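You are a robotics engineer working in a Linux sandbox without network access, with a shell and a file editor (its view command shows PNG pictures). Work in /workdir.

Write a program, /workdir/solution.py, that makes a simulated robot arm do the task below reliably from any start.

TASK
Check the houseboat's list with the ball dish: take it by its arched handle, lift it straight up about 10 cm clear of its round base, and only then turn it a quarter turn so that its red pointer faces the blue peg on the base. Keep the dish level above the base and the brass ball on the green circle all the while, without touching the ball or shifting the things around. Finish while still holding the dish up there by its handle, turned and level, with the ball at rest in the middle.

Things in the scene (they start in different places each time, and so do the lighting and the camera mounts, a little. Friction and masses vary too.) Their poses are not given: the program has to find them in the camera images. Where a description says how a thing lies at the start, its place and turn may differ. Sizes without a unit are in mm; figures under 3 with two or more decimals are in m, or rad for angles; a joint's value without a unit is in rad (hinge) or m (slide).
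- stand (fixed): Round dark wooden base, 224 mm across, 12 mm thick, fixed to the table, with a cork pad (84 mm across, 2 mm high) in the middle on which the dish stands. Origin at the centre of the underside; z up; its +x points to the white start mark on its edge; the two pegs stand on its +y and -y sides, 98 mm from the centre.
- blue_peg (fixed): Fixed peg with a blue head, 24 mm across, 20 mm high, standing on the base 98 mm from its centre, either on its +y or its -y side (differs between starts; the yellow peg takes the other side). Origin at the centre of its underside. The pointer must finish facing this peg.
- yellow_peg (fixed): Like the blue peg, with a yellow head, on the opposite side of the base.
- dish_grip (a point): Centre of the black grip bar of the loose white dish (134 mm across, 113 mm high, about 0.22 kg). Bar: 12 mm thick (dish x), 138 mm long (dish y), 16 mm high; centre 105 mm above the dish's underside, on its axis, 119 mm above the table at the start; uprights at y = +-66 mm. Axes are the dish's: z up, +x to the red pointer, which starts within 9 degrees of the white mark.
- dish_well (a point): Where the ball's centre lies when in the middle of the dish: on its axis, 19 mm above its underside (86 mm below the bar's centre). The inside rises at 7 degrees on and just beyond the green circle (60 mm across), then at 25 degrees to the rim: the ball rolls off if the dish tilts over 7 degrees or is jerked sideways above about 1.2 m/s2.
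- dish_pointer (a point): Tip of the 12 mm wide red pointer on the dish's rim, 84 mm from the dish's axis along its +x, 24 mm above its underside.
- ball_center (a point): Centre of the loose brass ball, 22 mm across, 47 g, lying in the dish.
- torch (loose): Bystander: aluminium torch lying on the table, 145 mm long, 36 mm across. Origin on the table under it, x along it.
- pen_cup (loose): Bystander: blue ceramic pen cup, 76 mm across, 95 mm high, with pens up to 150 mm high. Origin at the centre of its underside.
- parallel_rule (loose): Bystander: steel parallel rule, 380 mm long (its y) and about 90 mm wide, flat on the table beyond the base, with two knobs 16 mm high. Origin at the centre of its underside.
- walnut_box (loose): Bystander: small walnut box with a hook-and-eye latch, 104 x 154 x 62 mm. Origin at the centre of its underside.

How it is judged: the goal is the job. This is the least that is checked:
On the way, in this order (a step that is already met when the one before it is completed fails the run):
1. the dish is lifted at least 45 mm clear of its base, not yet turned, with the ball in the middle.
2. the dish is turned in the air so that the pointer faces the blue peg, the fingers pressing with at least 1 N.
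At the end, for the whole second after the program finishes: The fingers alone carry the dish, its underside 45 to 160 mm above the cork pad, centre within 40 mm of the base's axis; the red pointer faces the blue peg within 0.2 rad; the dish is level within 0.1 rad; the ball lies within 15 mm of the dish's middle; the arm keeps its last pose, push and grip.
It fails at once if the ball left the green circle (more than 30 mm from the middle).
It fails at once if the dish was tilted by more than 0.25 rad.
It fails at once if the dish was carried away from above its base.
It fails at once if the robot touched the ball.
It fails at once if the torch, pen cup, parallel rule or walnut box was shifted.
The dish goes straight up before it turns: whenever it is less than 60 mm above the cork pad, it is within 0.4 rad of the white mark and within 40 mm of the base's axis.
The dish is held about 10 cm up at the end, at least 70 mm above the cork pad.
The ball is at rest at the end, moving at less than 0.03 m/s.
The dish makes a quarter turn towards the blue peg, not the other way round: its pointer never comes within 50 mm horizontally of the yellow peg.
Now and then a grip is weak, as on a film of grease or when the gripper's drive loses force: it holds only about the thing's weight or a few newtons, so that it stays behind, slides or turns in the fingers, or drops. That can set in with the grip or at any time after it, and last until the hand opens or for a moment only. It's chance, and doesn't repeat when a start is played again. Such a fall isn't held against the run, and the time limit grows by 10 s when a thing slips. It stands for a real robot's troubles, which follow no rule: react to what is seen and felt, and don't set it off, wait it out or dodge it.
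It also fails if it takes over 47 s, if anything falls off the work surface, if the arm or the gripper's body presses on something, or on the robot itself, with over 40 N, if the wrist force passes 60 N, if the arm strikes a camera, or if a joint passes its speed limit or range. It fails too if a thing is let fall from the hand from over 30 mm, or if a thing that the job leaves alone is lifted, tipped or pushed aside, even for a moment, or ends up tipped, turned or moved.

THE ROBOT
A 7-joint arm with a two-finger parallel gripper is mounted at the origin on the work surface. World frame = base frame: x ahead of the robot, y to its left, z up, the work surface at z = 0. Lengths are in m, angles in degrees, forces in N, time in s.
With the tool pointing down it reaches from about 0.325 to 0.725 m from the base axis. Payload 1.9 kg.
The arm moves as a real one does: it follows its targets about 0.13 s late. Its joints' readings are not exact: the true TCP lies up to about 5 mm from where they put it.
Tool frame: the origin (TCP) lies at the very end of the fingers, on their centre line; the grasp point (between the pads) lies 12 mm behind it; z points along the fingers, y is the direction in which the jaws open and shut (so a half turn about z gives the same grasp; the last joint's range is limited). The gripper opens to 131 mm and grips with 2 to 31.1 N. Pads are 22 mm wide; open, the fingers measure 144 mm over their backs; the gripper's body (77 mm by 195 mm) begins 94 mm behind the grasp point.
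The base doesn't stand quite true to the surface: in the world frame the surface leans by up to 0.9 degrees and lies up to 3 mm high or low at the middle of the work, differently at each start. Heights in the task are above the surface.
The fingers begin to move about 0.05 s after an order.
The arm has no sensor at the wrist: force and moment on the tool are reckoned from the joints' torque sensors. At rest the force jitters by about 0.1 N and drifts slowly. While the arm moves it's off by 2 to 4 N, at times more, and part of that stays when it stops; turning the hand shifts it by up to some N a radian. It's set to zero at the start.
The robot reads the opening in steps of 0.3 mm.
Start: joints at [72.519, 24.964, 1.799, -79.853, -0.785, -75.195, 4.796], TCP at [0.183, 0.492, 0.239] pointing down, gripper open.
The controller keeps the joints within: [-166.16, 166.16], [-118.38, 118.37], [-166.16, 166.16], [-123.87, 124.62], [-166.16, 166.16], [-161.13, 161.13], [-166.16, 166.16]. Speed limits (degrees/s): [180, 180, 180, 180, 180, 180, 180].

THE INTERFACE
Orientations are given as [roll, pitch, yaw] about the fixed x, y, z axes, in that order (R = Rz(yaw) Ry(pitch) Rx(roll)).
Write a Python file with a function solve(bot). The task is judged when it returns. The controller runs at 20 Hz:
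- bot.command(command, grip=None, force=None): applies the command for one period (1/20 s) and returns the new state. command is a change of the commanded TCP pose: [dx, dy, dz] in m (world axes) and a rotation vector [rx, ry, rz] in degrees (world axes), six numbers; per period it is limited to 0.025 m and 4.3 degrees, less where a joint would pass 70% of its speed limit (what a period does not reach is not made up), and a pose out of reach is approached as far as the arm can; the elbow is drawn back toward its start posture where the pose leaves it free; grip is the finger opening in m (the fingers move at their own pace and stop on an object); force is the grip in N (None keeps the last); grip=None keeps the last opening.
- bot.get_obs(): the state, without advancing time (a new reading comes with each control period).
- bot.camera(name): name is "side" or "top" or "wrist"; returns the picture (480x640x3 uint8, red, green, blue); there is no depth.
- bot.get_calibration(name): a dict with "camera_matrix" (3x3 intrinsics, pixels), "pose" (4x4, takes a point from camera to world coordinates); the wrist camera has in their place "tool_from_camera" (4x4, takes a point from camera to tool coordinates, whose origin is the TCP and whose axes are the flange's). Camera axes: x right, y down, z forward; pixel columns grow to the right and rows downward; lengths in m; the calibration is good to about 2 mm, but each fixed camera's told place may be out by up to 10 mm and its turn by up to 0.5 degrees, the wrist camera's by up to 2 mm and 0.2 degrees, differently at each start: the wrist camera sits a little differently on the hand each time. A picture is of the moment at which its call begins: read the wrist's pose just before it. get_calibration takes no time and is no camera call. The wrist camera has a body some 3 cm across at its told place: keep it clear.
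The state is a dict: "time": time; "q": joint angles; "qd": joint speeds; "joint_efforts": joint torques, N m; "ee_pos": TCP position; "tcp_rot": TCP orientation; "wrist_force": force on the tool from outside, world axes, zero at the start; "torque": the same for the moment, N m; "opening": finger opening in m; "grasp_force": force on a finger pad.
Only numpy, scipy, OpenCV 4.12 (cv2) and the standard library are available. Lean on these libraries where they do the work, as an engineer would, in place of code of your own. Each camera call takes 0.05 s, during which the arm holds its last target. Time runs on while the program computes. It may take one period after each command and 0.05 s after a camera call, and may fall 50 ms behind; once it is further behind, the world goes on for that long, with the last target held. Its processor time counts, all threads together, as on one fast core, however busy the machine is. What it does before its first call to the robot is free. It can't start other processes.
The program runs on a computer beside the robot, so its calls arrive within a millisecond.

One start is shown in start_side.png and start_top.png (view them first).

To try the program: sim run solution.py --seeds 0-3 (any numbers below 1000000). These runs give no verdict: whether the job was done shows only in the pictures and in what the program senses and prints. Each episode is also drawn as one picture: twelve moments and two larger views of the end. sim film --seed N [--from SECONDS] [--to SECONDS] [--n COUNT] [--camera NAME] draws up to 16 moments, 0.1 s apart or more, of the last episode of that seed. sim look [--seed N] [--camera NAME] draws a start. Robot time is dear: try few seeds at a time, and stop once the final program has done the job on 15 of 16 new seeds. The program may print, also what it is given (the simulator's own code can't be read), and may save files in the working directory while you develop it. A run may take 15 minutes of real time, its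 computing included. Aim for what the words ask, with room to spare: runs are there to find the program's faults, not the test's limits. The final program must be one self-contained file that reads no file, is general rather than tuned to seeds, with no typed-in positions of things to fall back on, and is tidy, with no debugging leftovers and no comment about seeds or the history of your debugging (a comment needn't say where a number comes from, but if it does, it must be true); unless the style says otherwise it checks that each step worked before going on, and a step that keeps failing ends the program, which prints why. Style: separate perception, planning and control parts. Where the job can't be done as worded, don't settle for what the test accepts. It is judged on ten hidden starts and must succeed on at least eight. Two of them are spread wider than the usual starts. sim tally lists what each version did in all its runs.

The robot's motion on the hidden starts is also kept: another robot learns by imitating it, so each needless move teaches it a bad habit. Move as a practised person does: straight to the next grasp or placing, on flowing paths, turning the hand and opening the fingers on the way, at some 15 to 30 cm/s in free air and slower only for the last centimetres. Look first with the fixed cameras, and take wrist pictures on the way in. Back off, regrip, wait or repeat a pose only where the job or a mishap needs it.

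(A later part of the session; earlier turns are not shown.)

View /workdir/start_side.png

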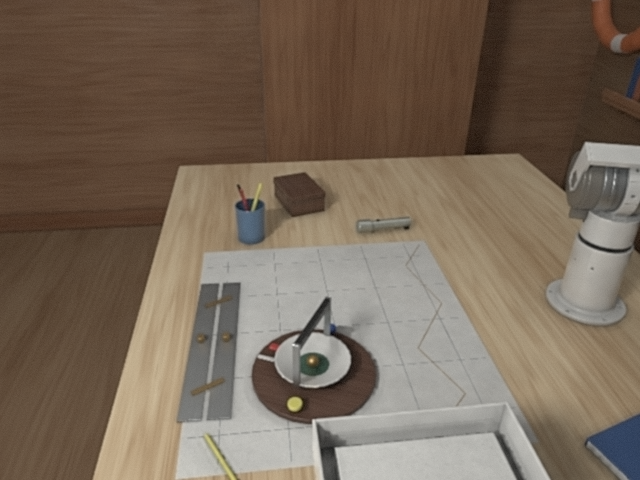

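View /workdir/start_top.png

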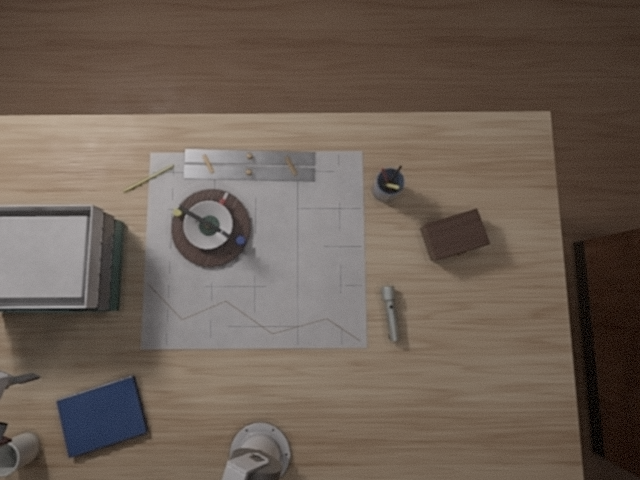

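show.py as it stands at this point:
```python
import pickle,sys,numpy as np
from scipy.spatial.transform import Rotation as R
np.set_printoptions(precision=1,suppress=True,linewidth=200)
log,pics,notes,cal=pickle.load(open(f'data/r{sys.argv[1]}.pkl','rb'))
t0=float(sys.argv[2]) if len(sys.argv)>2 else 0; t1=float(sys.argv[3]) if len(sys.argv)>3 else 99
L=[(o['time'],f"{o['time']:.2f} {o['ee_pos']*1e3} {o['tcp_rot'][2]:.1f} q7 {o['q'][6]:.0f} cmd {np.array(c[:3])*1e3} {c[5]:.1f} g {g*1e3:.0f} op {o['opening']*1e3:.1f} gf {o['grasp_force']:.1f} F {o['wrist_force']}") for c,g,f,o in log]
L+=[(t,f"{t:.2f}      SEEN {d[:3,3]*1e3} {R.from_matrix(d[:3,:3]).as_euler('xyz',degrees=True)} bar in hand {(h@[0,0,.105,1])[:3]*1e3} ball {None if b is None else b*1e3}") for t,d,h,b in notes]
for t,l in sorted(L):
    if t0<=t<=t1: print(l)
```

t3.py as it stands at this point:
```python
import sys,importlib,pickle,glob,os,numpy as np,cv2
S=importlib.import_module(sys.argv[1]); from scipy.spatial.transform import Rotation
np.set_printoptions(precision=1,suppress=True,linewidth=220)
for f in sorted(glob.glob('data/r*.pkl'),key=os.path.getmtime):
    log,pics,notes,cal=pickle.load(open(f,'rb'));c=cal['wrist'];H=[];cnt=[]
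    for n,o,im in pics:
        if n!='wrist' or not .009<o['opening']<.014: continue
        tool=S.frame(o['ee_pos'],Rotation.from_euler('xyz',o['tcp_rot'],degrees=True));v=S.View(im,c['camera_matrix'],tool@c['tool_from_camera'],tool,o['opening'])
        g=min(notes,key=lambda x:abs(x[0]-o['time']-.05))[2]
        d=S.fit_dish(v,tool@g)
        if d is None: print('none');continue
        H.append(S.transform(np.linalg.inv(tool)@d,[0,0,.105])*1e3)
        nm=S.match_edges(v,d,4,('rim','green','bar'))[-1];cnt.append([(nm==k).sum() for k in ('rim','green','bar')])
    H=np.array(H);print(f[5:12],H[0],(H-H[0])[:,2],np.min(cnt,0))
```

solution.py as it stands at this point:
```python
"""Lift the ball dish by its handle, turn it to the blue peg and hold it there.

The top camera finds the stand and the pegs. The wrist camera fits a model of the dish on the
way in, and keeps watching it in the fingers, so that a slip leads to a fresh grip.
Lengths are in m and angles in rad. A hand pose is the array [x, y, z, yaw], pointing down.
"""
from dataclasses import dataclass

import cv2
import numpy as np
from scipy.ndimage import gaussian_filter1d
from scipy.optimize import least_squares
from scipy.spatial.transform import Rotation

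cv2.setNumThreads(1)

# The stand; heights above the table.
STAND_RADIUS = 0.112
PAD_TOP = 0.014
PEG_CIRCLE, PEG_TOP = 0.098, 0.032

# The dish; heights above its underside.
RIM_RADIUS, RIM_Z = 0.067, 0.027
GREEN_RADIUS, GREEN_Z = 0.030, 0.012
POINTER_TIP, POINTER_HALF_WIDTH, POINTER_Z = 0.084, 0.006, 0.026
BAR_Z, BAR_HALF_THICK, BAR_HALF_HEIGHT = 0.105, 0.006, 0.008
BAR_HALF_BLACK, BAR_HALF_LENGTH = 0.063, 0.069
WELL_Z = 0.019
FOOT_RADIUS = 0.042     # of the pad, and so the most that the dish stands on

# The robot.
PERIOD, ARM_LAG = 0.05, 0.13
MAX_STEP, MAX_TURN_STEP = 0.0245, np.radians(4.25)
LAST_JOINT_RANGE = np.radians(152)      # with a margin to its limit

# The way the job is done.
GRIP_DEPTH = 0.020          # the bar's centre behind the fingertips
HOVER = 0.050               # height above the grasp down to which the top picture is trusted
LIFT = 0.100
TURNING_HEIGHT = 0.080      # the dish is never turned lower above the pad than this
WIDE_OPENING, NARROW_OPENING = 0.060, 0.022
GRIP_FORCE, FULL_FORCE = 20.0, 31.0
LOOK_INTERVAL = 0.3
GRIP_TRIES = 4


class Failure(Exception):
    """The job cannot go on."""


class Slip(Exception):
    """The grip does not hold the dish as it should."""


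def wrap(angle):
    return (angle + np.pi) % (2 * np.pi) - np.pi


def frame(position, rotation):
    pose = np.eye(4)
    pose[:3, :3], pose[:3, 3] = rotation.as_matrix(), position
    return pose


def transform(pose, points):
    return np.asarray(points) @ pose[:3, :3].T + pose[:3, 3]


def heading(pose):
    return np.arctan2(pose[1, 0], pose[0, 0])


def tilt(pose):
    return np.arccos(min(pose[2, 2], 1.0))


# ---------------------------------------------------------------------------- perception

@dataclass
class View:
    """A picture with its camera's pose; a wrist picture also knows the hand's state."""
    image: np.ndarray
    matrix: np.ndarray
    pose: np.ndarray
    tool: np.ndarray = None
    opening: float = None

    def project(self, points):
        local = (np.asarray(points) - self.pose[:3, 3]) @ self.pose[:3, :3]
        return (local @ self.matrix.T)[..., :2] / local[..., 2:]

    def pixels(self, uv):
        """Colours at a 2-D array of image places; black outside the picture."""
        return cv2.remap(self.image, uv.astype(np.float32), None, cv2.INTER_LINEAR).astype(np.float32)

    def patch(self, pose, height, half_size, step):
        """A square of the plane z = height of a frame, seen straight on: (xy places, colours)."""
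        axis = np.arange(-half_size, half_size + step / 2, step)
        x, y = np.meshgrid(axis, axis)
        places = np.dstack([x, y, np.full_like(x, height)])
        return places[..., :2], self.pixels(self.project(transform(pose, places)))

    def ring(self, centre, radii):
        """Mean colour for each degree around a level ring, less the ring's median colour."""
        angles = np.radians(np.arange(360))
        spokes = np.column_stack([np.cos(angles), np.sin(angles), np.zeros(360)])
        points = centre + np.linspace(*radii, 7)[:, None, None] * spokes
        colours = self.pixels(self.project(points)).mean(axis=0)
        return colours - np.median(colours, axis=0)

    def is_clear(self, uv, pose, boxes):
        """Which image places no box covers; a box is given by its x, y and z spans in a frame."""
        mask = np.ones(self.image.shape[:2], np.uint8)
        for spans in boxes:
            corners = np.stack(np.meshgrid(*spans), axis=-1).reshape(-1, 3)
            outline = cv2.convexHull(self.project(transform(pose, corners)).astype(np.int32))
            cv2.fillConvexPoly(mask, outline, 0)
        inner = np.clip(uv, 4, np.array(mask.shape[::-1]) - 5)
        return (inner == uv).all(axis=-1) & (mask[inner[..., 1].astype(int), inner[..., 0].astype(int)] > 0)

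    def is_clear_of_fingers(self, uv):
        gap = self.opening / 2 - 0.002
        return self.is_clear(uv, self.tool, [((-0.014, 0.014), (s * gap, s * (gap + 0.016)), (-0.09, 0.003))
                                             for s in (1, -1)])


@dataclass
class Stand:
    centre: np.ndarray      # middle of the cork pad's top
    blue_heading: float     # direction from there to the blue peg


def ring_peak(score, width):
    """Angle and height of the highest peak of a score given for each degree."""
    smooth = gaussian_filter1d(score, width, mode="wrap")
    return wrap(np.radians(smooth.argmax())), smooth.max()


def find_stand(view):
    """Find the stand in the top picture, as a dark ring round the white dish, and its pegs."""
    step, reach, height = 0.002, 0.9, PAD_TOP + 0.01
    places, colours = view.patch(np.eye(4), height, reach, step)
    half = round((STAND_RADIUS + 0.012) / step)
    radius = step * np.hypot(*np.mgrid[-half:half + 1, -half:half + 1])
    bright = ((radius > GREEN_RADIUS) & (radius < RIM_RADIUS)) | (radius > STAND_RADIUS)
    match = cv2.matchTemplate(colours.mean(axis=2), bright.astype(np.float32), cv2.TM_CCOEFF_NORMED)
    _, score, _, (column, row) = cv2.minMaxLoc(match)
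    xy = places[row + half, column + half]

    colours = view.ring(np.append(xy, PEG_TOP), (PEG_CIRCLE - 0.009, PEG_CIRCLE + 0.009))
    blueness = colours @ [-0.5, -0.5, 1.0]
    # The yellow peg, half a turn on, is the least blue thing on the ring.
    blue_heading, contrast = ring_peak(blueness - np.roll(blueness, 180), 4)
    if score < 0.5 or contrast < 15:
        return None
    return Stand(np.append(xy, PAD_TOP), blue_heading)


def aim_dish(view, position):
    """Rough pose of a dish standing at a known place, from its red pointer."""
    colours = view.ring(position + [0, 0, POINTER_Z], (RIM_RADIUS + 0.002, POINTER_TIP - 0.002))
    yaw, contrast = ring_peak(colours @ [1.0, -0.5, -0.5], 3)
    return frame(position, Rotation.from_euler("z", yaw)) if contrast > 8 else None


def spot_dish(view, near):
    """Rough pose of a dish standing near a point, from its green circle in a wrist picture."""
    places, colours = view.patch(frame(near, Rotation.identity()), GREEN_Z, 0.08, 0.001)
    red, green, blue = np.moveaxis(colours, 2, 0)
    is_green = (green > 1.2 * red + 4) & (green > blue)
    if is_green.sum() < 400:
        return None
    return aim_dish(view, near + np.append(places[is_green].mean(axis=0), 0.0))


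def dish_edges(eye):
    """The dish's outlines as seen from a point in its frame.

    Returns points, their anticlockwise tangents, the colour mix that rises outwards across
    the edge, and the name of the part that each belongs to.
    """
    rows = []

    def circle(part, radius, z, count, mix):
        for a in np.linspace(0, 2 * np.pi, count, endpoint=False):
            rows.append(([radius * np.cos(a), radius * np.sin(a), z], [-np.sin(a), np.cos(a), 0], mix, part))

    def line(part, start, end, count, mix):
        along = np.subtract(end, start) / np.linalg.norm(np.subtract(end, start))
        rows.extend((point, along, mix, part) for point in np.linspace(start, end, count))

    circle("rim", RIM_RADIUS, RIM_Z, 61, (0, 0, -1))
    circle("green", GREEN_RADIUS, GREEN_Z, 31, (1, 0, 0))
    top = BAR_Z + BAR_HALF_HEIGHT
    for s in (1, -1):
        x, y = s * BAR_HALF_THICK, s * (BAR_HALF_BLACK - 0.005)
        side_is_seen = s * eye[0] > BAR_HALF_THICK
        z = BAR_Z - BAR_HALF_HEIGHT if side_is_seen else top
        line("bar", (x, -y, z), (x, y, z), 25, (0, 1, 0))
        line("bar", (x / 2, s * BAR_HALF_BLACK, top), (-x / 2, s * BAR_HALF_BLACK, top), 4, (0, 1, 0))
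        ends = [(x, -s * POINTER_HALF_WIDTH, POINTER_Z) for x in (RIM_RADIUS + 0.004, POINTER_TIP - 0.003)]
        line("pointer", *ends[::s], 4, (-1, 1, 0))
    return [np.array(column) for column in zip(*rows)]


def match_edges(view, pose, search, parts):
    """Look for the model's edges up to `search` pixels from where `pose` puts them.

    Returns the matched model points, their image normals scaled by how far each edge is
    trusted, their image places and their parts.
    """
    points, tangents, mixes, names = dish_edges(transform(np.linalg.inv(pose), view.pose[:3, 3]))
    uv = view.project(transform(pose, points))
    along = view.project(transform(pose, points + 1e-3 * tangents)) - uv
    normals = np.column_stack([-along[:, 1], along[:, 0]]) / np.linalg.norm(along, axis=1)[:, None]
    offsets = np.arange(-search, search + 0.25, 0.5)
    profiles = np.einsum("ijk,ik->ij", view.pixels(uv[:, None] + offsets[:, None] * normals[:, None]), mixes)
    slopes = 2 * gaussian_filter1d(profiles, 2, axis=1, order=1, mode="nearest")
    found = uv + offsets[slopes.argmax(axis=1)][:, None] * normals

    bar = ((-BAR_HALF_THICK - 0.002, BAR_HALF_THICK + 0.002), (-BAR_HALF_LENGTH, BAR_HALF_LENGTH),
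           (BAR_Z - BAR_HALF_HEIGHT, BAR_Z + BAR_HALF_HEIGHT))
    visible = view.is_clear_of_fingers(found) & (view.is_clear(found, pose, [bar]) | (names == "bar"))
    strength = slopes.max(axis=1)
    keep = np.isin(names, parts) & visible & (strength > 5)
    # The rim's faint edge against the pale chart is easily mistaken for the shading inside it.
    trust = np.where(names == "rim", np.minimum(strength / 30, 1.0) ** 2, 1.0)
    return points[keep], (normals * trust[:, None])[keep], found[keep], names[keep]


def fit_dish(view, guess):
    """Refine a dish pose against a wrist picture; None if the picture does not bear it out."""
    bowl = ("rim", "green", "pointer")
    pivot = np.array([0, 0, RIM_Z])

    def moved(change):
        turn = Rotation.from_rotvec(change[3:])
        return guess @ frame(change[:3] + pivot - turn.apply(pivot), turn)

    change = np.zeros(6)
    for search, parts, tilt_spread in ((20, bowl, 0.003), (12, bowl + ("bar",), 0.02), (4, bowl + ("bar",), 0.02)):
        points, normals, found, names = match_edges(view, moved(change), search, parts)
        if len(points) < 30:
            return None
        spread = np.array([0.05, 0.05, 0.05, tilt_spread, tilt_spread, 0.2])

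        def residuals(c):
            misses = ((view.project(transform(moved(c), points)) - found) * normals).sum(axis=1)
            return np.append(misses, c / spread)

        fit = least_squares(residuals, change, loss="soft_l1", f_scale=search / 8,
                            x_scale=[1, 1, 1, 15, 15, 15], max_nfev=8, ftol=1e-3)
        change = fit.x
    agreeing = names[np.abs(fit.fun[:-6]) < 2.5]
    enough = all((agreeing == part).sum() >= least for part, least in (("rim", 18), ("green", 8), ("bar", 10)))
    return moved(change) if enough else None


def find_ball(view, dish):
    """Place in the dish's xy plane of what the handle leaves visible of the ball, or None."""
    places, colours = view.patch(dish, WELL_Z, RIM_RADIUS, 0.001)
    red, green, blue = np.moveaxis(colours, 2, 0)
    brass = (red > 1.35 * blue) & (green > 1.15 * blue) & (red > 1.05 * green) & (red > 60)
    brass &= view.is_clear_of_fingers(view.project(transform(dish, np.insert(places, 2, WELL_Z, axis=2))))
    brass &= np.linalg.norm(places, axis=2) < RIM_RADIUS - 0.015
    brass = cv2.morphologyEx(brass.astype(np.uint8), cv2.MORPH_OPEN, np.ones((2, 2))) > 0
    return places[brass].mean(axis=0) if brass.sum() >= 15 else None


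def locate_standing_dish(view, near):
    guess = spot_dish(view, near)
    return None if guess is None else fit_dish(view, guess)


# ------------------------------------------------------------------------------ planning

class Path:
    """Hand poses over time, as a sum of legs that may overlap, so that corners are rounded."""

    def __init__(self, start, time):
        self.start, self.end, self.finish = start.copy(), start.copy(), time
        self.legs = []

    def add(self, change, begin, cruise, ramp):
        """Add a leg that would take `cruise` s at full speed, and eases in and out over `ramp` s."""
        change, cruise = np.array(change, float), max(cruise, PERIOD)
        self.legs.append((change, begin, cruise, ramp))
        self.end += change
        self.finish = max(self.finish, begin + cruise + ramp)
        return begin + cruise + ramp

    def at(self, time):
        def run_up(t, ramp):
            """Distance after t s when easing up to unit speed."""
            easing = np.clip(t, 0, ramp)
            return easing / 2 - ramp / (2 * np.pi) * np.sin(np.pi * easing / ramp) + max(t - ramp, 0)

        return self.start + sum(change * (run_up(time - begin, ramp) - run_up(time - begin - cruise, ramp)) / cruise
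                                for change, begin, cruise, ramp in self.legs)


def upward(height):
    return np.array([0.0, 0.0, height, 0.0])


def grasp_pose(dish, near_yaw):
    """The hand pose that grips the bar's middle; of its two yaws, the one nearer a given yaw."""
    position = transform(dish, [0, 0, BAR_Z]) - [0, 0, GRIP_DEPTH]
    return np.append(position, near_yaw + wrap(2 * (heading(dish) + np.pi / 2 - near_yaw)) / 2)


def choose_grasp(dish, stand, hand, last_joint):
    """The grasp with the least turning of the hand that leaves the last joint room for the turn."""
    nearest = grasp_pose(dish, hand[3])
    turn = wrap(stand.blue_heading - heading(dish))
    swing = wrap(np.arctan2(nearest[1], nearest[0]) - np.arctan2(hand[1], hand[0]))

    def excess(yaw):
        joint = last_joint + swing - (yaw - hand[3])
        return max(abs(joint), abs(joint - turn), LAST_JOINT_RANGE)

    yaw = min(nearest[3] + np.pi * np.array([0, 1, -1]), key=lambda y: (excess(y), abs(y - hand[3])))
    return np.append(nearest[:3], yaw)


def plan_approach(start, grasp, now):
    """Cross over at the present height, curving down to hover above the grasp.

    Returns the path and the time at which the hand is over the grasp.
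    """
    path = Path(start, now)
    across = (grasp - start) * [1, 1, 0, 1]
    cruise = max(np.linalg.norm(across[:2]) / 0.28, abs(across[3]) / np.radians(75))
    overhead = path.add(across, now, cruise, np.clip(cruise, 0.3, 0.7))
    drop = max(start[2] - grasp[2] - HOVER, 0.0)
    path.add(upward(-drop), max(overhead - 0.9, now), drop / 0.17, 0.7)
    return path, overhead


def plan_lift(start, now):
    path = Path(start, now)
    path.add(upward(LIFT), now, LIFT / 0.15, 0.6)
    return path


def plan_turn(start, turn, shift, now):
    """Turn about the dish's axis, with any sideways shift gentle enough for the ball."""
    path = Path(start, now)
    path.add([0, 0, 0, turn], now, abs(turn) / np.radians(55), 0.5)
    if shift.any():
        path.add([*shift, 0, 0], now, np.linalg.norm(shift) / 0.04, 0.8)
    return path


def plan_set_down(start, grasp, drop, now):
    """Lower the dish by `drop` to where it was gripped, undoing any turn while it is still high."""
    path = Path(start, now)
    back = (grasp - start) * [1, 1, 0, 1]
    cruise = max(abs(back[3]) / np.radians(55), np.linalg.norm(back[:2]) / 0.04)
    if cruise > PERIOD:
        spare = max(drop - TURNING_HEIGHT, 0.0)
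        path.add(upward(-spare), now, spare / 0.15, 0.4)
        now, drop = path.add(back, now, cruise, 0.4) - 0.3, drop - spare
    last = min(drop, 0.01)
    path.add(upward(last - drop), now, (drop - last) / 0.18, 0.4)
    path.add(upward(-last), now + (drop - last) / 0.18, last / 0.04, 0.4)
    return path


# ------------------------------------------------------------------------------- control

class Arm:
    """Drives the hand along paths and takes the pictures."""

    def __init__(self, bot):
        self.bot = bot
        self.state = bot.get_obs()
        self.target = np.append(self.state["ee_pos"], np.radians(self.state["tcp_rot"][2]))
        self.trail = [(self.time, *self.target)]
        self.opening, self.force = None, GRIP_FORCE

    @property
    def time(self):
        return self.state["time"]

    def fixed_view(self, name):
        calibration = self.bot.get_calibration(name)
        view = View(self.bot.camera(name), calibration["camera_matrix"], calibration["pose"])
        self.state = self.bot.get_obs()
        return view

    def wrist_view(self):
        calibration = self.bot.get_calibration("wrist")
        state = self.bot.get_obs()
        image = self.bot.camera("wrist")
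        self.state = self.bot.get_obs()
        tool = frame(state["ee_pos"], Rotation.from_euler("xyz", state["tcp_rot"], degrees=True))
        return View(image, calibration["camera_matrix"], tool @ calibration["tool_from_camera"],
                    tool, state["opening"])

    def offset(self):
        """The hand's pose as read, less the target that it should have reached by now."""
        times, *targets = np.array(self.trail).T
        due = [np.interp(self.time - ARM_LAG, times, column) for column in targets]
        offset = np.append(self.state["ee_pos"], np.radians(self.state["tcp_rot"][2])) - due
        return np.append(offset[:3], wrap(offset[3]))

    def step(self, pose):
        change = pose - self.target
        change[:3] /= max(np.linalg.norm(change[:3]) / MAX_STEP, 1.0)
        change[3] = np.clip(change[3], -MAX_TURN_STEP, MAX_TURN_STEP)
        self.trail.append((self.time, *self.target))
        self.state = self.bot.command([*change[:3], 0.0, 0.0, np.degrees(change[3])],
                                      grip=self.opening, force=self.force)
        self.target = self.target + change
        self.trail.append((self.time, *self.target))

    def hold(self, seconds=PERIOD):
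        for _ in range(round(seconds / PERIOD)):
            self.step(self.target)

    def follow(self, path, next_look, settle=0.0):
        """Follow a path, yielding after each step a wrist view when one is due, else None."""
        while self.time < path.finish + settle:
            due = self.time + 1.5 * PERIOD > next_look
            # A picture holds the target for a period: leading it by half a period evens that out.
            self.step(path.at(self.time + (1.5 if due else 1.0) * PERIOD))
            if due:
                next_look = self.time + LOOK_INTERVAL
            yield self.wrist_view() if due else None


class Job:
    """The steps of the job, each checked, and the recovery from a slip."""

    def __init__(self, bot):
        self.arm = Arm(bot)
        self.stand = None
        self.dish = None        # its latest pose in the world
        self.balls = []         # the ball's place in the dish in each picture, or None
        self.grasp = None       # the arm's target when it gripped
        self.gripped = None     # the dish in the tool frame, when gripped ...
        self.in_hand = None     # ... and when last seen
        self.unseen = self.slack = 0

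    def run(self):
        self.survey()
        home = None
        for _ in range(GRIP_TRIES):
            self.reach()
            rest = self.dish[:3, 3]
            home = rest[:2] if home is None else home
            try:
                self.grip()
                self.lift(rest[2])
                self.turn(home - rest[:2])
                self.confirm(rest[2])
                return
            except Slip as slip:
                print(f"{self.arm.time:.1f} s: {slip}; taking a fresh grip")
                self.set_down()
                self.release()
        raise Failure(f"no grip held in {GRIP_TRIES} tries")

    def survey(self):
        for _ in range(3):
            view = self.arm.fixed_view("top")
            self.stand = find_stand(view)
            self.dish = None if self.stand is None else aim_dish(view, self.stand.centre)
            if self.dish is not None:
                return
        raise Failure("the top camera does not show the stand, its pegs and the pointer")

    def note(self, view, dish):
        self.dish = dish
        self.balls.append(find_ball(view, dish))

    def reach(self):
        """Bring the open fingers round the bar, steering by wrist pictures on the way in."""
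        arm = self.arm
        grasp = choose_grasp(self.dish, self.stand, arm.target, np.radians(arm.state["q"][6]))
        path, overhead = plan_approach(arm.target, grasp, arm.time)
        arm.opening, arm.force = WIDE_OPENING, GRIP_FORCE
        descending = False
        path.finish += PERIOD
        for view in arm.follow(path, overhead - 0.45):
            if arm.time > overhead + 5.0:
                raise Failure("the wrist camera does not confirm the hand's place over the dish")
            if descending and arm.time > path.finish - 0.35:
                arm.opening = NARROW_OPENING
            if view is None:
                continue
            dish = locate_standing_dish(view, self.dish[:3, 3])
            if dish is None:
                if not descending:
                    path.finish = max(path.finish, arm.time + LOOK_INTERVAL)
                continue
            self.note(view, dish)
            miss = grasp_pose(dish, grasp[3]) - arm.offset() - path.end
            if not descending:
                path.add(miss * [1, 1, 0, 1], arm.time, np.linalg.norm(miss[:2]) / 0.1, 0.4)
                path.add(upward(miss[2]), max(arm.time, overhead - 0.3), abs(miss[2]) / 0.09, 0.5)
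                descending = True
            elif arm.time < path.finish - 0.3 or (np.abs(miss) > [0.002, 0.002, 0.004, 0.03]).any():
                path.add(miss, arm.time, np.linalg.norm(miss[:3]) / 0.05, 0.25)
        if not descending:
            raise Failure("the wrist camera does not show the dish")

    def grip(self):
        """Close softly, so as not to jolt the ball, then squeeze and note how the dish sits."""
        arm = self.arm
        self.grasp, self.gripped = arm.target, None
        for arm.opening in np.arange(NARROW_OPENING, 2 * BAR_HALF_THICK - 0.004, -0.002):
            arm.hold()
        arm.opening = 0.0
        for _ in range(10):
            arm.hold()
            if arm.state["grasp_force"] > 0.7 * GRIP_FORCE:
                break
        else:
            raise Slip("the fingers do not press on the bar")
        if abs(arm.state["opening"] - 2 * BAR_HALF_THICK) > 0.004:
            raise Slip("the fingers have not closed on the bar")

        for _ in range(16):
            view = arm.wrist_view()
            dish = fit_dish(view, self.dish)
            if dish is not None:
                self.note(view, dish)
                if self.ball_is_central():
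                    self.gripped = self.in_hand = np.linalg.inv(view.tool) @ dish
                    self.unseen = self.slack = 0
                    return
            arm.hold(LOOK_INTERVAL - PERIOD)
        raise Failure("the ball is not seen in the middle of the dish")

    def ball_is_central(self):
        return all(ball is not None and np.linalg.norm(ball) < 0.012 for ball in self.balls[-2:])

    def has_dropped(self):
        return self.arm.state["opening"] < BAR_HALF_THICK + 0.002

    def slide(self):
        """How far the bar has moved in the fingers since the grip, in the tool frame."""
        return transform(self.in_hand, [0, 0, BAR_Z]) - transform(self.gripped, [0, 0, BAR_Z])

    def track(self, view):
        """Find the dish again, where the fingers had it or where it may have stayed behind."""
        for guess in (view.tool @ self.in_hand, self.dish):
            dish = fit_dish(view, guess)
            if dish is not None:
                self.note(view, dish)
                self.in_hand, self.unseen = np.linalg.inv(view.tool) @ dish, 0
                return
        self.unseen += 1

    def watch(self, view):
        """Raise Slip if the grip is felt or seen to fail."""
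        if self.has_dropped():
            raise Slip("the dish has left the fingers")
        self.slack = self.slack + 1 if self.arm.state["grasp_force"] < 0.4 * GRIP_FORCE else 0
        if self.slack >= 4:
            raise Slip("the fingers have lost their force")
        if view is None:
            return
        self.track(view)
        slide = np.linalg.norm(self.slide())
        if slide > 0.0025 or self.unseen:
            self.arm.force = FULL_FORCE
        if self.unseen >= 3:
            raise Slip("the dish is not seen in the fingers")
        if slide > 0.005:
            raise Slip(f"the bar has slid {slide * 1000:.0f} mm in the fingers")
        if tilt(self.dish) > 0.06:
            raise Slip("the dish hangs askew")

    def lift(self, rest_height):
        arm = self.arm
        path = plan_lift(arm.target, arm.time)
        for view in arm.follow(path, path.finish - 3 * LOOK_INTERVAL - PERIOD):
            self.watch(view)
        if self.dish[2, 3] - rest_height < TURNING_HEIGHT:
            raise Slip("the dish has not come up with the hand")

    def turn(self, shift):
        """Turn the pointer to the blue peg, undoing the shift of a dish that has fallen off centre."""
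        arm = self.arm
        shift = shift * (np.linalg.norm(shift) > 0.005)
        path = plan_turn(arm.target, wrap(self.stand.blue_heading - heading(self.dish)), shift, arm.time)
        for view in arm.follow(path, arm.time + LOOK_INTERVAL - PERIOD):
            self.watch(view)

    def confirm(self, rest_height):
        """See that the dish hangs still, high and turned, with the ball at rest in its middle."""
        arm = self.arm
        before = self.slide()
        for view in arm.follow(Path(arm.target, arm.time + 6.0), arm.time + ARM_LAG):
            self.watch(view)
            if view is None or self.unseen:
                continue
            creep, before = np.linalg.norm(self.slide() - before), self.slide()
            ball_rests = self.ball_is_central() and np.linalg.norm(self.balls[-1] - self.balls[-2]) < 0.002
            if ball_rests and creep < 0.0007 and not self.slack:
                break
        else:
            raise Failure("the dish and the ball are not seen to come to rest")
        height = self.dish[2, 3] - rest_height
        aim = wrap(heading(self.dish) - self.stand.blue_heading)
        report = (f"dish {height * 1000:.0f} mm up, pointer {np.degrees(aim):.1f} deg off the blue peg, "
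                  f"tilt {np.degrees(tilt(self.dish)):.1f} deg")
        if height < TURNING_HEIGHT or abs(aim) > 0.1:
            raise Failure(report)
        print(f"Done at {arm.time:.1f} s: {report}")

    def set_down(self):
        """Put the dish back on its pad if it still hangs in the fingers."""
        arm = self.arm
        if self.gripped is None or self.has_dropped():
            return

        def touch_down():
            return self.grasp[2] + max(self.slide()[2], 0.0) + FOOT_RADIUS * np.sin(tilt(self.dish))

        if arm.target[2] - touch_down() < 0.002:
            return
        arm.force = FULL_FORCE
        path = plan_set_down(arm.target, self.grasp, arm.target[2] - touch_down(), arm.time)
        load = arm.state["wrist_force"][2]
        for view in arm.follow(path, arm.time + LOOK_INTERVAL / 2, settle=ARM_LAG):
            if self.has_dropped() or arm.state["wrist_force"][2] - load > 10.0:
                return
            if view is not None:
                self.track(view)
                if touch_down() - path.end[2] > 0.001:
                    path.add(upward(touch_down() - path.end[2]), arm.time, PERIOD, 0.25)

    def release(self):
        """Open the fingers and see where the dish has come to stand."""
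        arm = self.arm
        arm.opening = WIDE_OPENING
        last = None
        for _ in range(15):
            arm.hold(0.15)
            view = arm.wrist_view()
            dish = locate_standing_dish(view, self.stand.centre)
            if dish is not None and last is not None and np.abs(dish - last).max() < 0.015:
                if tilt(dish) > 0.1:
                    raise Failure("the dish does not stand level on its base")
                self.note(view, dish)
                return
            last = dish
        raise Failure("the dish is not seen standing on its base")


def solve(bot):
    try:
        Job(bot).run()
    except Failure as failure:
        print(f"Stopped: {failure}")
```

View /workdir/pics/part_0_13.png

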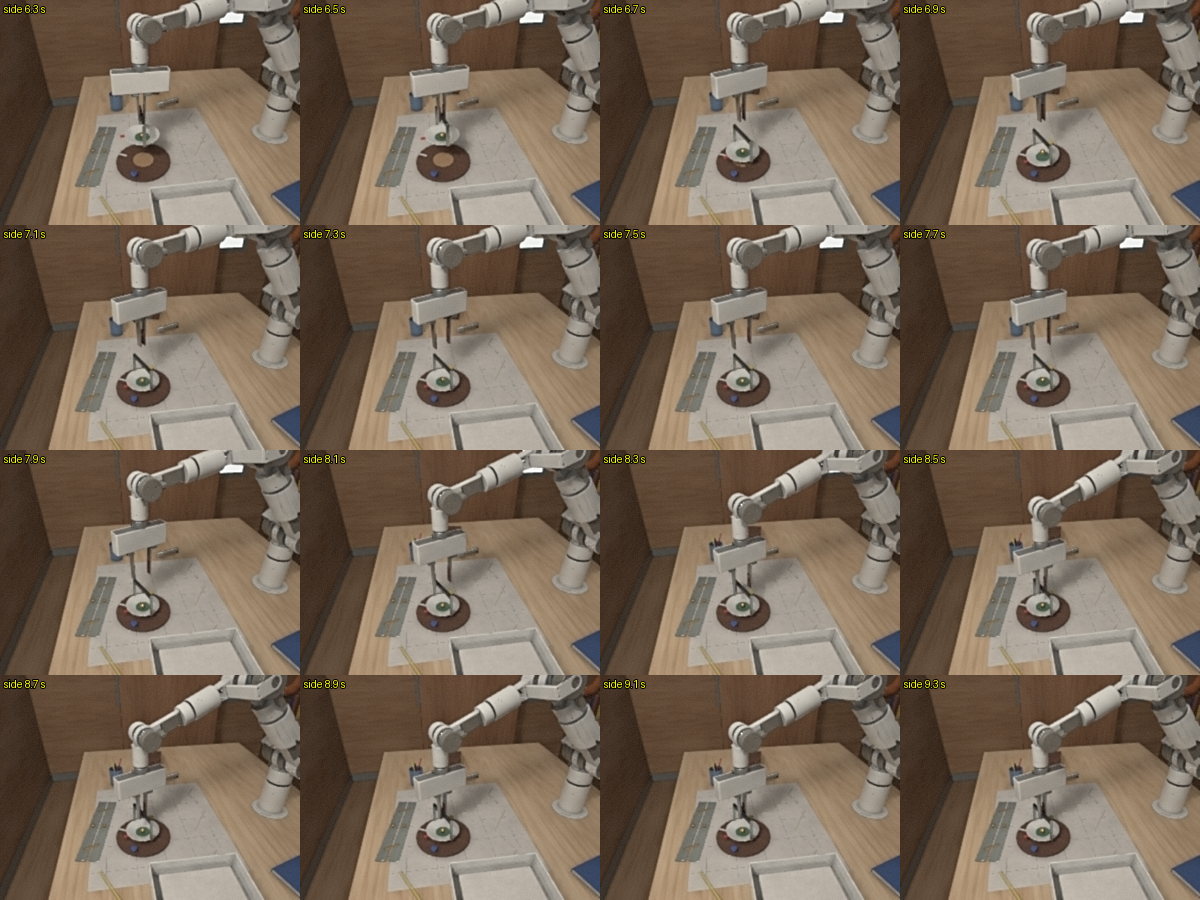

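```bash
cd /workdir; python3 - <<'E'
s=open('solution.py').read()
def rep(a,b):
    global s
    assert a in s,a
    s=s.replace(a,b)
rep('''        self.grasp = None       # the arm's target when it gripped
''','''        self.grasp = None       # the arm's target when it gripped
        self.rest = None        # where the dish stood then
''')
rep("        self.unseen = self.slack = 0\n\n    def run","        self.unseen = 0         # pictures in a row without the dish\n        self.slack = 0          # periods in a row with little force on the pads\n\n    def run")
rep('''            rest = self.dish[:3, 3]
            home = rest[:2] if home is None else home
''','''            home = self.dish[:2, 3] if home is None else home
''')
rep("self.lift(rest[2])","self.lift()");rep("self.turn(home - rest[:2])","self.turn(home - self.rest[:2])");rep("self.confirm(rest[2])","self.confirm()")
rep("def lift(self, rest_height)","def lift(self)");rep("def confirm(self, rest_height)","def confirm(self)")
rep("self.dish[2, 3] - rest_height < TURNING_HEIGHT","self.height() < TURNING_HEIGHT")
rep("height = self.dish[2, 3] - rest_height","height = self.height()")
rep("self.grasp, self.gripped = arm.target, None","self.grasp, self.rest, self.gripped = arm.target, self.dish[:3, 3], None")
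rep('''    def has_dropped(self):
        return self.arm.state["opening"] < BAR_HALF_THICK + 0.002
''','''    def height(self):
        return self.dish[2, 3] - self.rest[2]

    def has_dropped(self):
        return self.arm.state["opening"] < BAR_HALF_THICK + 0.002 or self.slide()[2] > GRIP_DEPTH + BAR_HALF_HEIGHT
''')
rep("        path.finish += PERIOD\n","")
rep("plan_approach(arm.target, grasp, arm.time)","plan_approach(arm.target, grasp - arm.offset(), arm.time)")
a=s.index("    def set_down");b=s.index("def solve")
s=s[:a]+'''    def set_down(self):
        """Put the dish back on its pad if it still hangs in the fingers."""
        arm = self.arm

        def is_down(view):
            return self.has_dropped() or (view is not None and not self.unseen and self.height() < 0.002)

        def touch_down():
            return self.grasp[2] + max(self.slide()[2], 0.0) + FOOT_RADIUS * np.sin(tilt(self.dish))

        if self.gripped is None or self.has_dropped() or arm.target[2] - touch_down() < 0.002:
            return
        arm.force = FULL_FORCE
        path = plan_set_down(arm.target, self.grasp, arm.target[2] - touch_down(), arm.time)
        load = arm.state["wrist_force"][2]
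        for view in arm.follow(path, arm.time, settle=ARM_LAG):
            if view is not None:
                self.track(view)
                if touch_down() - path.end[2] > 0.001:
                    path.add(upward(touch_down() - path.end[2]), arm.time, PERIOD, 0.25)
            if is_down(view) or arm.state["wrist_force"][2] - load > 10.0:
                return

    def release(self):
        """Open the fingers and see where the dish has come to stand."""
        arm = self.arm
        arm.opening = WIDE_OPENING
        last_bar = np.full(3, np.inf)
        for _ in range(15):
            arm.hold(0.15)
            view = arm.wrist_view()
            dish = locate_standing_dish(view, self.stand.centre)
            if dish is None:
                continue
            self.note(view, dish)
            bar = transform(dish, [0, 0, BAR_Z])
            if np.linalg.norm(bar - last_bar) < 0.002 and tilt(dish) < 0.1:
                return
            last_bar = bar
        raise Failure("the dish is not seen standing level on its base")


'''+s[b:]
open('solution.py','w').write(s)
E
cat > t4.py <<'E'
import pickle,glob,os,numpy as np,cv2,inspect
import solution as S; from scipy.spatial.transform import Rotation
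np.set_printoptions(precision=1,suppress=True,linewidth=220)
exec(inspect.getsource(S.find_ball).replace('find_ball','cnt').replace('return places[brass].mean(axis=0) if brass.sum() >= 15 else None','return brass.sum()'),S.__dict__)
exec(inspect.getsource(S.find_stand).replace('find_stand','fs').replace('    if score < 0.5','    match[max(row-25,0):row+25,max(column-25,0):column+25]=0\n    return round(score,2),round(float(match.max()),2),round(float(contrast))\n    if score < 0.5'),S.__dict__)
for f in sorted(glob.glob('data/r*.pkl'),key=os.path.getmtime):
    log,pics,notes,cal=pickle.load(open(f,'rb'));c=cal['wrist'];B=[];H=[];C=[]
    for n,o,im in pics:
        if n=='top': top=S.fs(S.View(im,cal['top']['camera_matrix'],cal['top']['pose']))
        if n!='wrist' or not .009<o['opening']<.013: continue
        tool=S.frame(o['ee_pos'],Rotation.from_euler('xyz',o['tcp_rot'],degrees=True));v=S.View(im,c['camera_matrix'],tool@c['tool_from_camera'],tool,o['opening'])
        _,d,h,b=min(notes,key=lambda x:abs(x[0]-o['time']-.05))
        B.append((S.cnt(v,d),np.linalg.norm(b)*1e3 if b is not None else 99));H.append(S.transform(h,[0,0,.105])*1e3)
        nm=S.match_edges(v,d,4,('rim','green','bar'))[-1];C.append([(nm==k).sum() for k in ('rim','green','bar')])
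    B=np.array(B);H=np.array(H);print(f[5:12],top,'fits',len(notes),'/',len(pics)-1,'ballpx',B[:,0].min(),'max',B[:,1].max().round(1),H[0],np.linalg.norm(H-H[0],axis=1).max().round(1),np.min(C,0),'q7',round(max(abs(o['q'][6]) for *_,o in log)))
E
python3 t4.py
```

```text
r391168 (0.75, 0.43, 72) fits 18 / 18 ballpx 125.0 max 5.3 [ -0.5  -0.8 -18.3] 1.7 [38 15 26] q7 60
r381953 (0.83, 0.33, 70) fits 19 / 20 ballpx 91.0 max 7.4 [ -0.    0.9 -20. ] 2.3 [31 15 27] q7 49
r382305 (0.81, 0.37, 63) fits 17 / 17 ballpx 104.0 max 6.8 [ -0.5   1.  -19.6] 0.8 [39 15 28] q7 130
r404493 (0.81, 0.32, 67) fits 17 / 18 ballpx 95.0 max 7.0 [  0.2   0.6 -19.1] 1.0 [34 15 25] q7 52
r387156 (0.86, 0.32, 59) fits 18 / 18 ballpx 96.0 max 6.3 [ -1.    0.6 -18.5] 1.6 [30 15 26] q7 63
r374131 (0.82, 0.33, 59) fits 17 / 18 ballpx 121.0 max 6.6 [  0.5   0.7 -19.6] 0.9 [41 15 28] q7 129
r385034 (0.86, 0.3, 57) fits 17 / 17 ballpx 90.0 max 5.4 [ -0.8   1.1 -19.3] 1.9 [29 16 27] q7 88
r351274 (0.84, 0.33, 68) fits 17 / 18 ballpx 123.0 max 6.2 [  0.4   0.  -18.9] 1.1 [31 15 25] q7 55
r384557 (0.81, 0.31, 68) fits 18 / 18 ballpx 120.0 max 6.5 [  0.9  -0.2 -19.3] 1.1 [39 15 28] q7 119
r407855 (0.86, 0.36, 62) fits 18 / 20 ballpx 82.0 max 7.8 [ -0.1   1.2 -19.9] 0.6 [34 15 28] q7 144
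r387416 (0.82, 0.34, 53) fits 21 / 23 ballpx 114.0 max 6.8 [  0.1  -1.  -20.1] 1.0 [35 15 26] q7 54
r379994 (0.82, 0.37, 69) fits 36 / 38 ballpx 111.0 max 7.9 [  0.    1.1 -19.5] 0.9 [34 14 25] q7 54
r372261 (0.8, 0.42, 44) fits 29 / 31 ballpx 133.0 max 6.3 [  0.2   0.2 -19.3] 1.6 [39 15 28] q7 56
r413039 (0.81, 0.36, 32) fits 29 / 31 ballpx 94.0 max 7.0 [  0.3   1.3 -19.7] 1.9 [37 15 29] q7 134
```

```bash
cd /workdir; . ./mk.sh; mk drop 0.2 9 14 | tee o1; sed -i 's/grip=0.0135/grip=GAP/' inj.txt; sed -i '1i GAP=0.0121' inj.txt; mk drop 1.9 0.06 15 | tee o2;  python3 show.py $(awk '/log/{print $2}' o2) 5.5 10 | grep SEEN
```

```text
seed 14: ran (9.37 s, 0.12 s of it while the program computed)
  peaks (forces smoothed over 0.04 s; joint_speed as a share of its limit): {'wrist_N': 1.44, 'joint_speed': 0.18}
  printed:
    Stopped: the wrist camera does not confirm the hand's place over the dish
    log 398244
seed 14 drawn, picture: /workdir/pics/film_25_14.png
seed 15: ran (9.67 s, 0.12 s of it while the program computed)
  peaks (forces smoothed over 0.04 s; joint_speed as a share of its limit): {'wrist_N': 3.12, 'joint_speed': 0.33}
  printed:
    Done at 8.4 s: dish 100 mm up, pointer -0.1 deg off the blue peg, tilt 0.2 deg
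    log 406653
seed 15 drawn, picture: /workdir/pics/film_26_15.png
5.53      SEEN [511.6  89.6  44.8] [  0.1   0.1 -59.6] bar in hand [  0.2  -1.6 -19.9] ball [6.  0.2]
5.83      SEEN [512.4  89.6  88.3] [  0.3   0.1 -59.6] bar in hand [  0.2  -1.7 -19.8] ball [6.3 1. ]
6.12      SEEN [512.2  89.7 114.1] [  0.3   0.1 -59.6] bar in hand [  0.1  -1.6 -19.8] ball [6.3 0.7]
6.47      SEEN [511.8  89.5 116.6] [  0.2   0.1 -60.3] bar in hand [  0.1  -1.6 -19.7] ball [6.3 1.1]
6.78      SEEN [512.6  89.4 117.4] [  0.3   0.1 -69.8] bar in hand [  0.2  -1.6 -19.6] ball [6.2 0.7]
7.08      SEEN [513.1  89.6 117.4] [  0.2   0.3 -86. ] bar in hand [  0.2  -1.4 -19.6] ball [6.1 0.5]
7.38      SEEN [513.6  89.5 117.4] [   0.2    0.2 -102.3] bar in hand [  0.2  -1.5 -19.7] ball [6.3 0.7]
7.67      SEEN [513.9  89.4 117.1] [   0.1    0.3 -118.9] bar in hand [  0.2  -1.5 -19.5] ball [6.2 0.6]
7.97      SEEN [514.2  89.1 116.6] [   0.1    0.2 -134.8] bar in hand [  0.1  -1.5 -19.1] ball [6.3 0.9]
8.38      SEEN [514.   89.1 116.5] [   0.1    0.2 -142.1] bar in hand [  0.1  -1.4 -19.4] ball [6.3 1.1]
```

```bash
cd /workdir; python3 show.py 398244 2.4 | awk 'NR%6==0||/SEEN/' | head -30; cat > t5.py <<'E'
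import pickle,sys,numpy as np,cv2
import solution as S; from scipy.spatial.transform import Rotation
log,pics,notes,cal=pickle.load(open(f'data/r{sys.argv[1]}.pkl','rb'));c=cal['wrist']
st=S.find_stand(S.View(pics[0][2],cal['top']['camera_matrix'],cal['top']['pose']));print(st)
for n,o,im in pics[1:6]:
    tool=S.frame(o['ee_pos'],Rotation.from_euler('xyz',o['tcp_rot'],degrees=True));v=S.View(im,c['camera_matrix'],tool@c['tool_from_camera'],tool,o['opening'])
    g=S.spot_dish(v,st.centre);print(None if g is None else (g[:3,3],np.degrees(S.heading(g)),S.fit_dish(v,g) is not None))
cv2.imwrite('pics/z.png',np.vstack([np.hstack([pics[0][2],pics[1][2]]),np.hstack([pics[2][2],pics[5][2]])])[:,:,::-1])
E
python3 t5.py 398244
```

View /workdir/pics/z.png

```text
2.72 [610.7  57.2 215.6] -42.3 q7 46 cmd [  8.2  -8.3 -10.9] -2.1 g 60 op 60.0 gf 0.0 F [ 0.8  0.1 -0.4]
3.07 [635.4  34.3 168.3] -48.8 q7 50 cmd [ 0. -0. -4.] -0.0 g 60 op 60.0 gf 0.0 F [-0.4  0.9 -1.3]
3.42 [637.2  34.  149.9] -49.0 q7 51 cmd [ 0.  0. -0.] 0.0 g 60 op 60.0 gf 0.0 F [0.1 1.6 1. ]
3.77 [637.1  33.7 149.1] -49.0 q7 52 cmd [0. 0. 0.] 0.0 g 60 op 60.0 gf 0.0 F [-1.   0.6 -0.5]
4.12 [637.1  33.6 149.2] -49.0 q7 53 cmd [0. 0. 0.] 0.0 g 60 op 60.0 gf 0.0 F [-1.1  1.7  0.2]
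4.52 [637.1  33.5 149.2] -49.0 q7 53 cmd [0. 0. 0.] 0.0 g 60 op 60.0 gf 0.0 F [0.1 1.6 1.3]
4.87 [637.1  33.5 149.2] -49.0 q7 54 cmd [ 0.  0. -0.] 0.0 g 60 op 60.0 gf 0.0 F [0.1 1.4 0.3]
5.22 [637.1  33.6 149.2] -49.0 q7 54 cmd [0. 0. 0.] 0.0 g 60 op 60.0 gf 0.0 F [0.6 1.8 0.4]
5.57 [637.1  33.6 149.2] -49.0 q7 55 cmd [0. 0. 0.] 0.0 g 60 op 60.0 gf 0.0 F [ 0.6  0.2 -0.7]
5.92 [637.1  33.6 149.1] -49.0 q7 55 cmd [0. 0. 0.] 0.0 g 60 op 60.0 gf 0.0 F [ 1.   0.1 -0.7]
6.32 [637.1  33.6 149.2] -49.0 q7 56 cmd [0. 0. 0.] 0.0 g 60 op 60.0 gf 0.0 F [0.8 0.1 0.3]
6.67 [637.1  33.6 149.2] -49.0 q7 56 cmd [ 0. -0.  0.] -0.0 g 60 op 60.0 gf 0.0 F [0.5 0.8 0. ]
7.02 [637.1  33.6 149.2] -49.0 q7 56 cmd [0. 0. 0.] 0.0 g 60 op 60.0 gf 0.0 F [-0.2  0.5 -0.2]
7.37 [637.1  33.6 149.2] -49.0 q7 56 cmd [-0.  0.  0.] 0.0 g 60 op 60.0 gf 0.0 F [ 0.   0.3 -0.7]
7.72 [637.1  33.6 149.2] -49.0 q7 57 cmd [-0.  0.  0.] 0.0 g 60 op 60.0 gf 0.0 F [-0.4  0.2 -1.5]
Stand(centre=array([0.636, 0.034, 0.014]), blue_heading=np.float64(2.3038346126325155))
None
None
None
None
None
```

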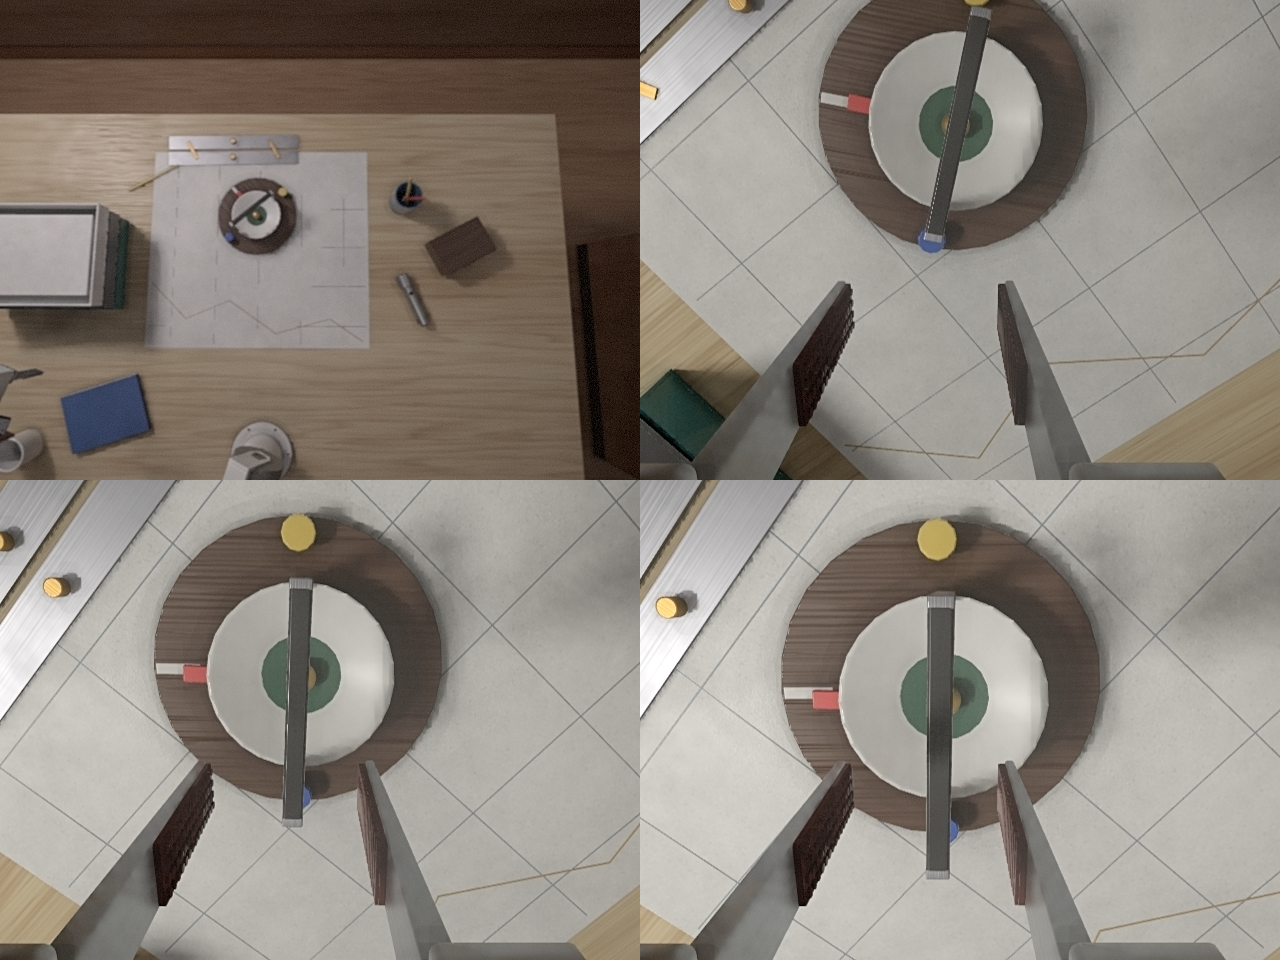

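```bash
cd /workdir; python3 - <<'E'
s=open('solution.py').read()
def rep(a,b):
    global s
    assert a in s,a
    s=s.replace(a,b)
a=s.index("def find_stand");b=s.index("    colours = view.ring(np.append(xy, PEG_TOP)")
s=s[:a]+'''def find_rings(view, near, reach, outer_radius):
    """Find the white dish, dark in its middle, on the dark stand within `reach` of a point.

    The pattern goes out to `outer_radius`. Returns its centre's xy, or None if nothing fits.
    """
    step = 0.002
    half = round(outer_radius / step)
    places, colours = view.patch(frame(near, Rotation.identity()), 0.0, reach + outer_radius, step)
    radius = step * np.hypot(*np.mgrid[-half:half + 1, -half:half + 1])
    bright = ((radius > GREEN_RADIUS) & (radius < RIM_RADIUS)) | (radius > STAND_RADIUS)
    match = cv2.matchTemplate(colours.mean(axis=2), bright.astype(np.float32), cv2.TM_CCOEFF_NORMED)
    _, score, _, (column, row) = cv2.minMaxLoc(match)
    return near[:2] + places[row + half, column + half] if score > 0.5 else None


def find_stand(view):
    """Find the stand and its pegs in the top picture."""
    xy = find_rings(view, np.array([0.0, 0.0, PAD_TOP + GREEN_Z]), ARM_REACH, STAND_RADIUS + 0.012)
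    if xy is None:
        return None
'''+s[b:]
rep('''    if score < 0.5 or contrast < 15:
        return None
    return Stand(np.append(xy, PAD_TOP), blue_heading)''','''    return Stand(np.append(xy, PAD_TOP), blue_heading) if contrast > 12 else None''')
rep("PERIOD, ARM_LAG = 0.05, 0.13\n","PERIOD, ARM_LAG = 0.05, 0.13\nARM_REACH = 0.75\n")
a=s.index("def spot_dish");b=s.index("def dish_edges")
s=s[:a]+s[b:]
rep('''    guess = spot_dish(view, near)
''','''    """Pose of a dish standing near a point, from a wrist picture, or None."""
    xy = find_rings(view, near + [0, 0, RIM_Z], 0.06, RIM_RADIUS + 0.01)
    guess = None if xy is None else aim_dish(view, np.append(xy, near[2]))
''')
rep('''    red, green, blue = np.moveaxis(colours, 2, 0)
    brass = (red > 1.35 * blue) & (green > 1.15 * blue) & (red > 1.05 * green) & (red > 60)
''','''    radius = np.linalg.norm(places, axis=2)
    inside = radius < RIM_RADIUS - 0.015
    white = np.median(colours[inside & (radius > GREEN_RADIUS)], axis=0)
    red, green, blue = np.moveaxis(colours / np.maximum(white, 1.0), 2, 0)
    brass = inside & (red > 1.2 * blue + 0.03) & (green > 1.08 * blue) & (red > green)
''')
rep("    brass &= np.linalg.norm(places, axis=2) < RIM_RADIUS - 0.015\n","")
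rep("contrast > 8","contrast > 6")
open('solution.py','w').write(s)
E
cat > t6.py <<'E'
import pickle,glob,os,numpy as np,cv2,inspect,time
import solution as S; from scipy.spatial.transform import Rotation
np.set_printoptions(precision=1,suppress=True,linewidth=220)
exec(inspect.getsource(S.find_ball).replace('find_ball','cnt').replace('return places[brass].mean(axis=0) if brass.sum() >= 15 else None','return brass.sum()'),S.__dict__)
sc=[];rp=[]
_m=cv2.minMaxLoc
def m(x): r=_m(x);sc.append(r[1]);return r
cv2.minMaxLoc=m
_r=S.ring_peak
def r(*a): q=_r(*a);rp.append(q[1]);return q
S.ring_peak=r
for f in sorted(glob.glob('data/r*.pkl'),key=os.path.getmtime):
    log,pics,notes,cal=pickle.load(open(f,'rb'));c=cal['wrist'];B=[];ok='';sc.clear();rp.clear();peg=[];P=[]
    for n,o,im in pics:
        if n=='top': v=S.View(im,cal['top']['camera_matrix'],cal['top']['pose']);st=S.find_stand(v);S.aim_dish(v,st.centre);continue
        tool=S.frame(o['ee_pos'],Rotation.from_euler('xyz',o['tcp_rot'],degrees=True));v=S.View(im,c['camera_matrix'],tool@c['tool_from_camera'],tool,o['opening'])
        if o['opening']>.02 and len(ok)<6:
            d=S.locate_standing_dish(v,st.centre);ok+='x' if d is None else '.'
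            if d is not None:
                P.append(d[:3,3]);col=v.ring(d[:3,3]+[0,0,.018],(.09,.106));y=col@[.5,.5,-1];b=_r(np.maximum(y,0),5)[0];peg.append(np.degrees(S.wrap(b+np.pi-st.blue_heading)))
        elif .009<o['opening']<.013:
            _,d,h,b=min(notes,key=lambda x:abs(x[0]-o['time']-.05));b=S.find_ball(v,d);B.append((S.cnt(v,d),np.linalg.norm(b)*1e3 if b is not None else 99))
    B=np.array(B or [(0,0)]);print(f[5:12],ok,np.array(sc)*100,np.round(rp),'ball',B[:,0].min(),B[:,0].max(),B[:,1].max().round(1),'spread',np.ptp(P,axis=0)*1e3,'peg err',round(np.median(peg),1))
E
python3 t6.py
```

```text
r391168 ..... [74.6 78.1 76.  74.1 70.1 61.3] [72. 22. 59. 71. 80. 85. 88.] ball 133.0 156.0 5.2 spread [1.1 0.1 0.6] peg err 0.0
r381953 ...... [83.2 76.7 78.7 75.5 74.1 68.5 63.8] [70. 20. 47. 45. 42. 49. 50. 50.] ball 97.0 183.0 7.3 spread [1.1 0.3 0.7] peg err -1.0
r382305 ..... [80.6 77.1 78.7 75.9 71.6 67.6] [63. 28. 59. 65. 70. 72. 73.] ball 115.0 142.0 6.7 spread [0.9 0.7 0.9] peg err -2.0
r404493 ..... [80.9 72.8 76.  74.5 72.8 67.8] [65. 26. 57. 56. 60. 63. 66.] ball 104.0 148.0 7.3 spread [1.1 0.5 0.3] peg err 0.0
r387156 ..... [85.8 79.9 79.  77.3 71.8 60.7] [59. 21. 52. 55. 59. 61. 61.] ball 101.0 152.0 6.2 spread [0.9 0.4 1.3] peg err 0.0
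r374131 ..... [82.6 76.1 80.  76.9 74.9 70.1] [59. 15. 38. 42. 45. 47. 50.] ball 132.0 184.0 6.7 spread [2.1 0.8 1.6] peg err 5.0
r385034 .... [86.6 77.9 76.8 72.4 66.6] [57. 19. 36. 44. 49. 43.] ball 100.0 155.0 5.4 spread [0.6 0.2 1. ] peg err -2.0
r351274 ..... [84.  73.5 77.5 75.5 73.8 67.8] [68. 20. 42. 46. 50. 53. 56.] ball 140.0 189.0 6.3 spread [1.3 0.2 0.5] peg err -2.0
r384557 ..... [80.9 74.2 79.  75.8 71.  68.4] [68. 25. 59. 63. 67. 69. 70.] ball 136.0 157.0 6.5 spread [1.3 0.2 1.7] peg err -1.0
r407855 ...... [86.1 72.8 77.6 76.  75.5 74.8 71.4] [59. 18. 37. 49. 52. 53. 54. 56.] ball 86.0 105.0 7.8 spread [1.  0.5 2.3] peg err -2.0
r387416 ...... [81.7 74.9 78.  76.  73.5 66.7 62.8] [52. 18. 50. 54. 59. 63. 65. 63.] ball 129.0 188.0 6.6 spread [2.  0.5 0.6] peg err 0.0
r379994 ...... [81.5 77.4 77.2 74.9 71.2 65.9 59.7] [69. 14. 28. 33. 35. 37. 40. 39.] ball 118.0 168.0 8.0 spread [4.1 2.7 3.3] peg err -1.0
r372261 ...... [80.1 73.1 77.9 75.5 73.7 68.6 73.4] [44. 20. 60. 61. 65. 63. 65. 59.] ball 141.0 186.0 6.4 spread [1.  0.4 0.4] peg err 0.5
r413039 ...... [80.8 76.9 79.3 77.  75.6 68.9 78.1] [32. 19. 60. 61. 65. 67. 68. 65.] ball 101.0 134.0 7.0 spread [1.4 1.3 1.2] peg err -5.0
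r398244 ...... [82.1 79.5 79.3 78.  77.2 77.3 77.3] [68. 28. 58. 60. 62. 63. 63. 63.] ball 0 0 0 spread [0.9 0.2 0.7] peg err 1.0
r406653 ...... [83.5 75.  79.9 76.9 75.8 75.8 75.7] [44. 20. 51. 55. 57. 57. 57. 57.] ball 135.0 168.0 6.7 spread [4.  4.7 1.1] peg err 1.0
```

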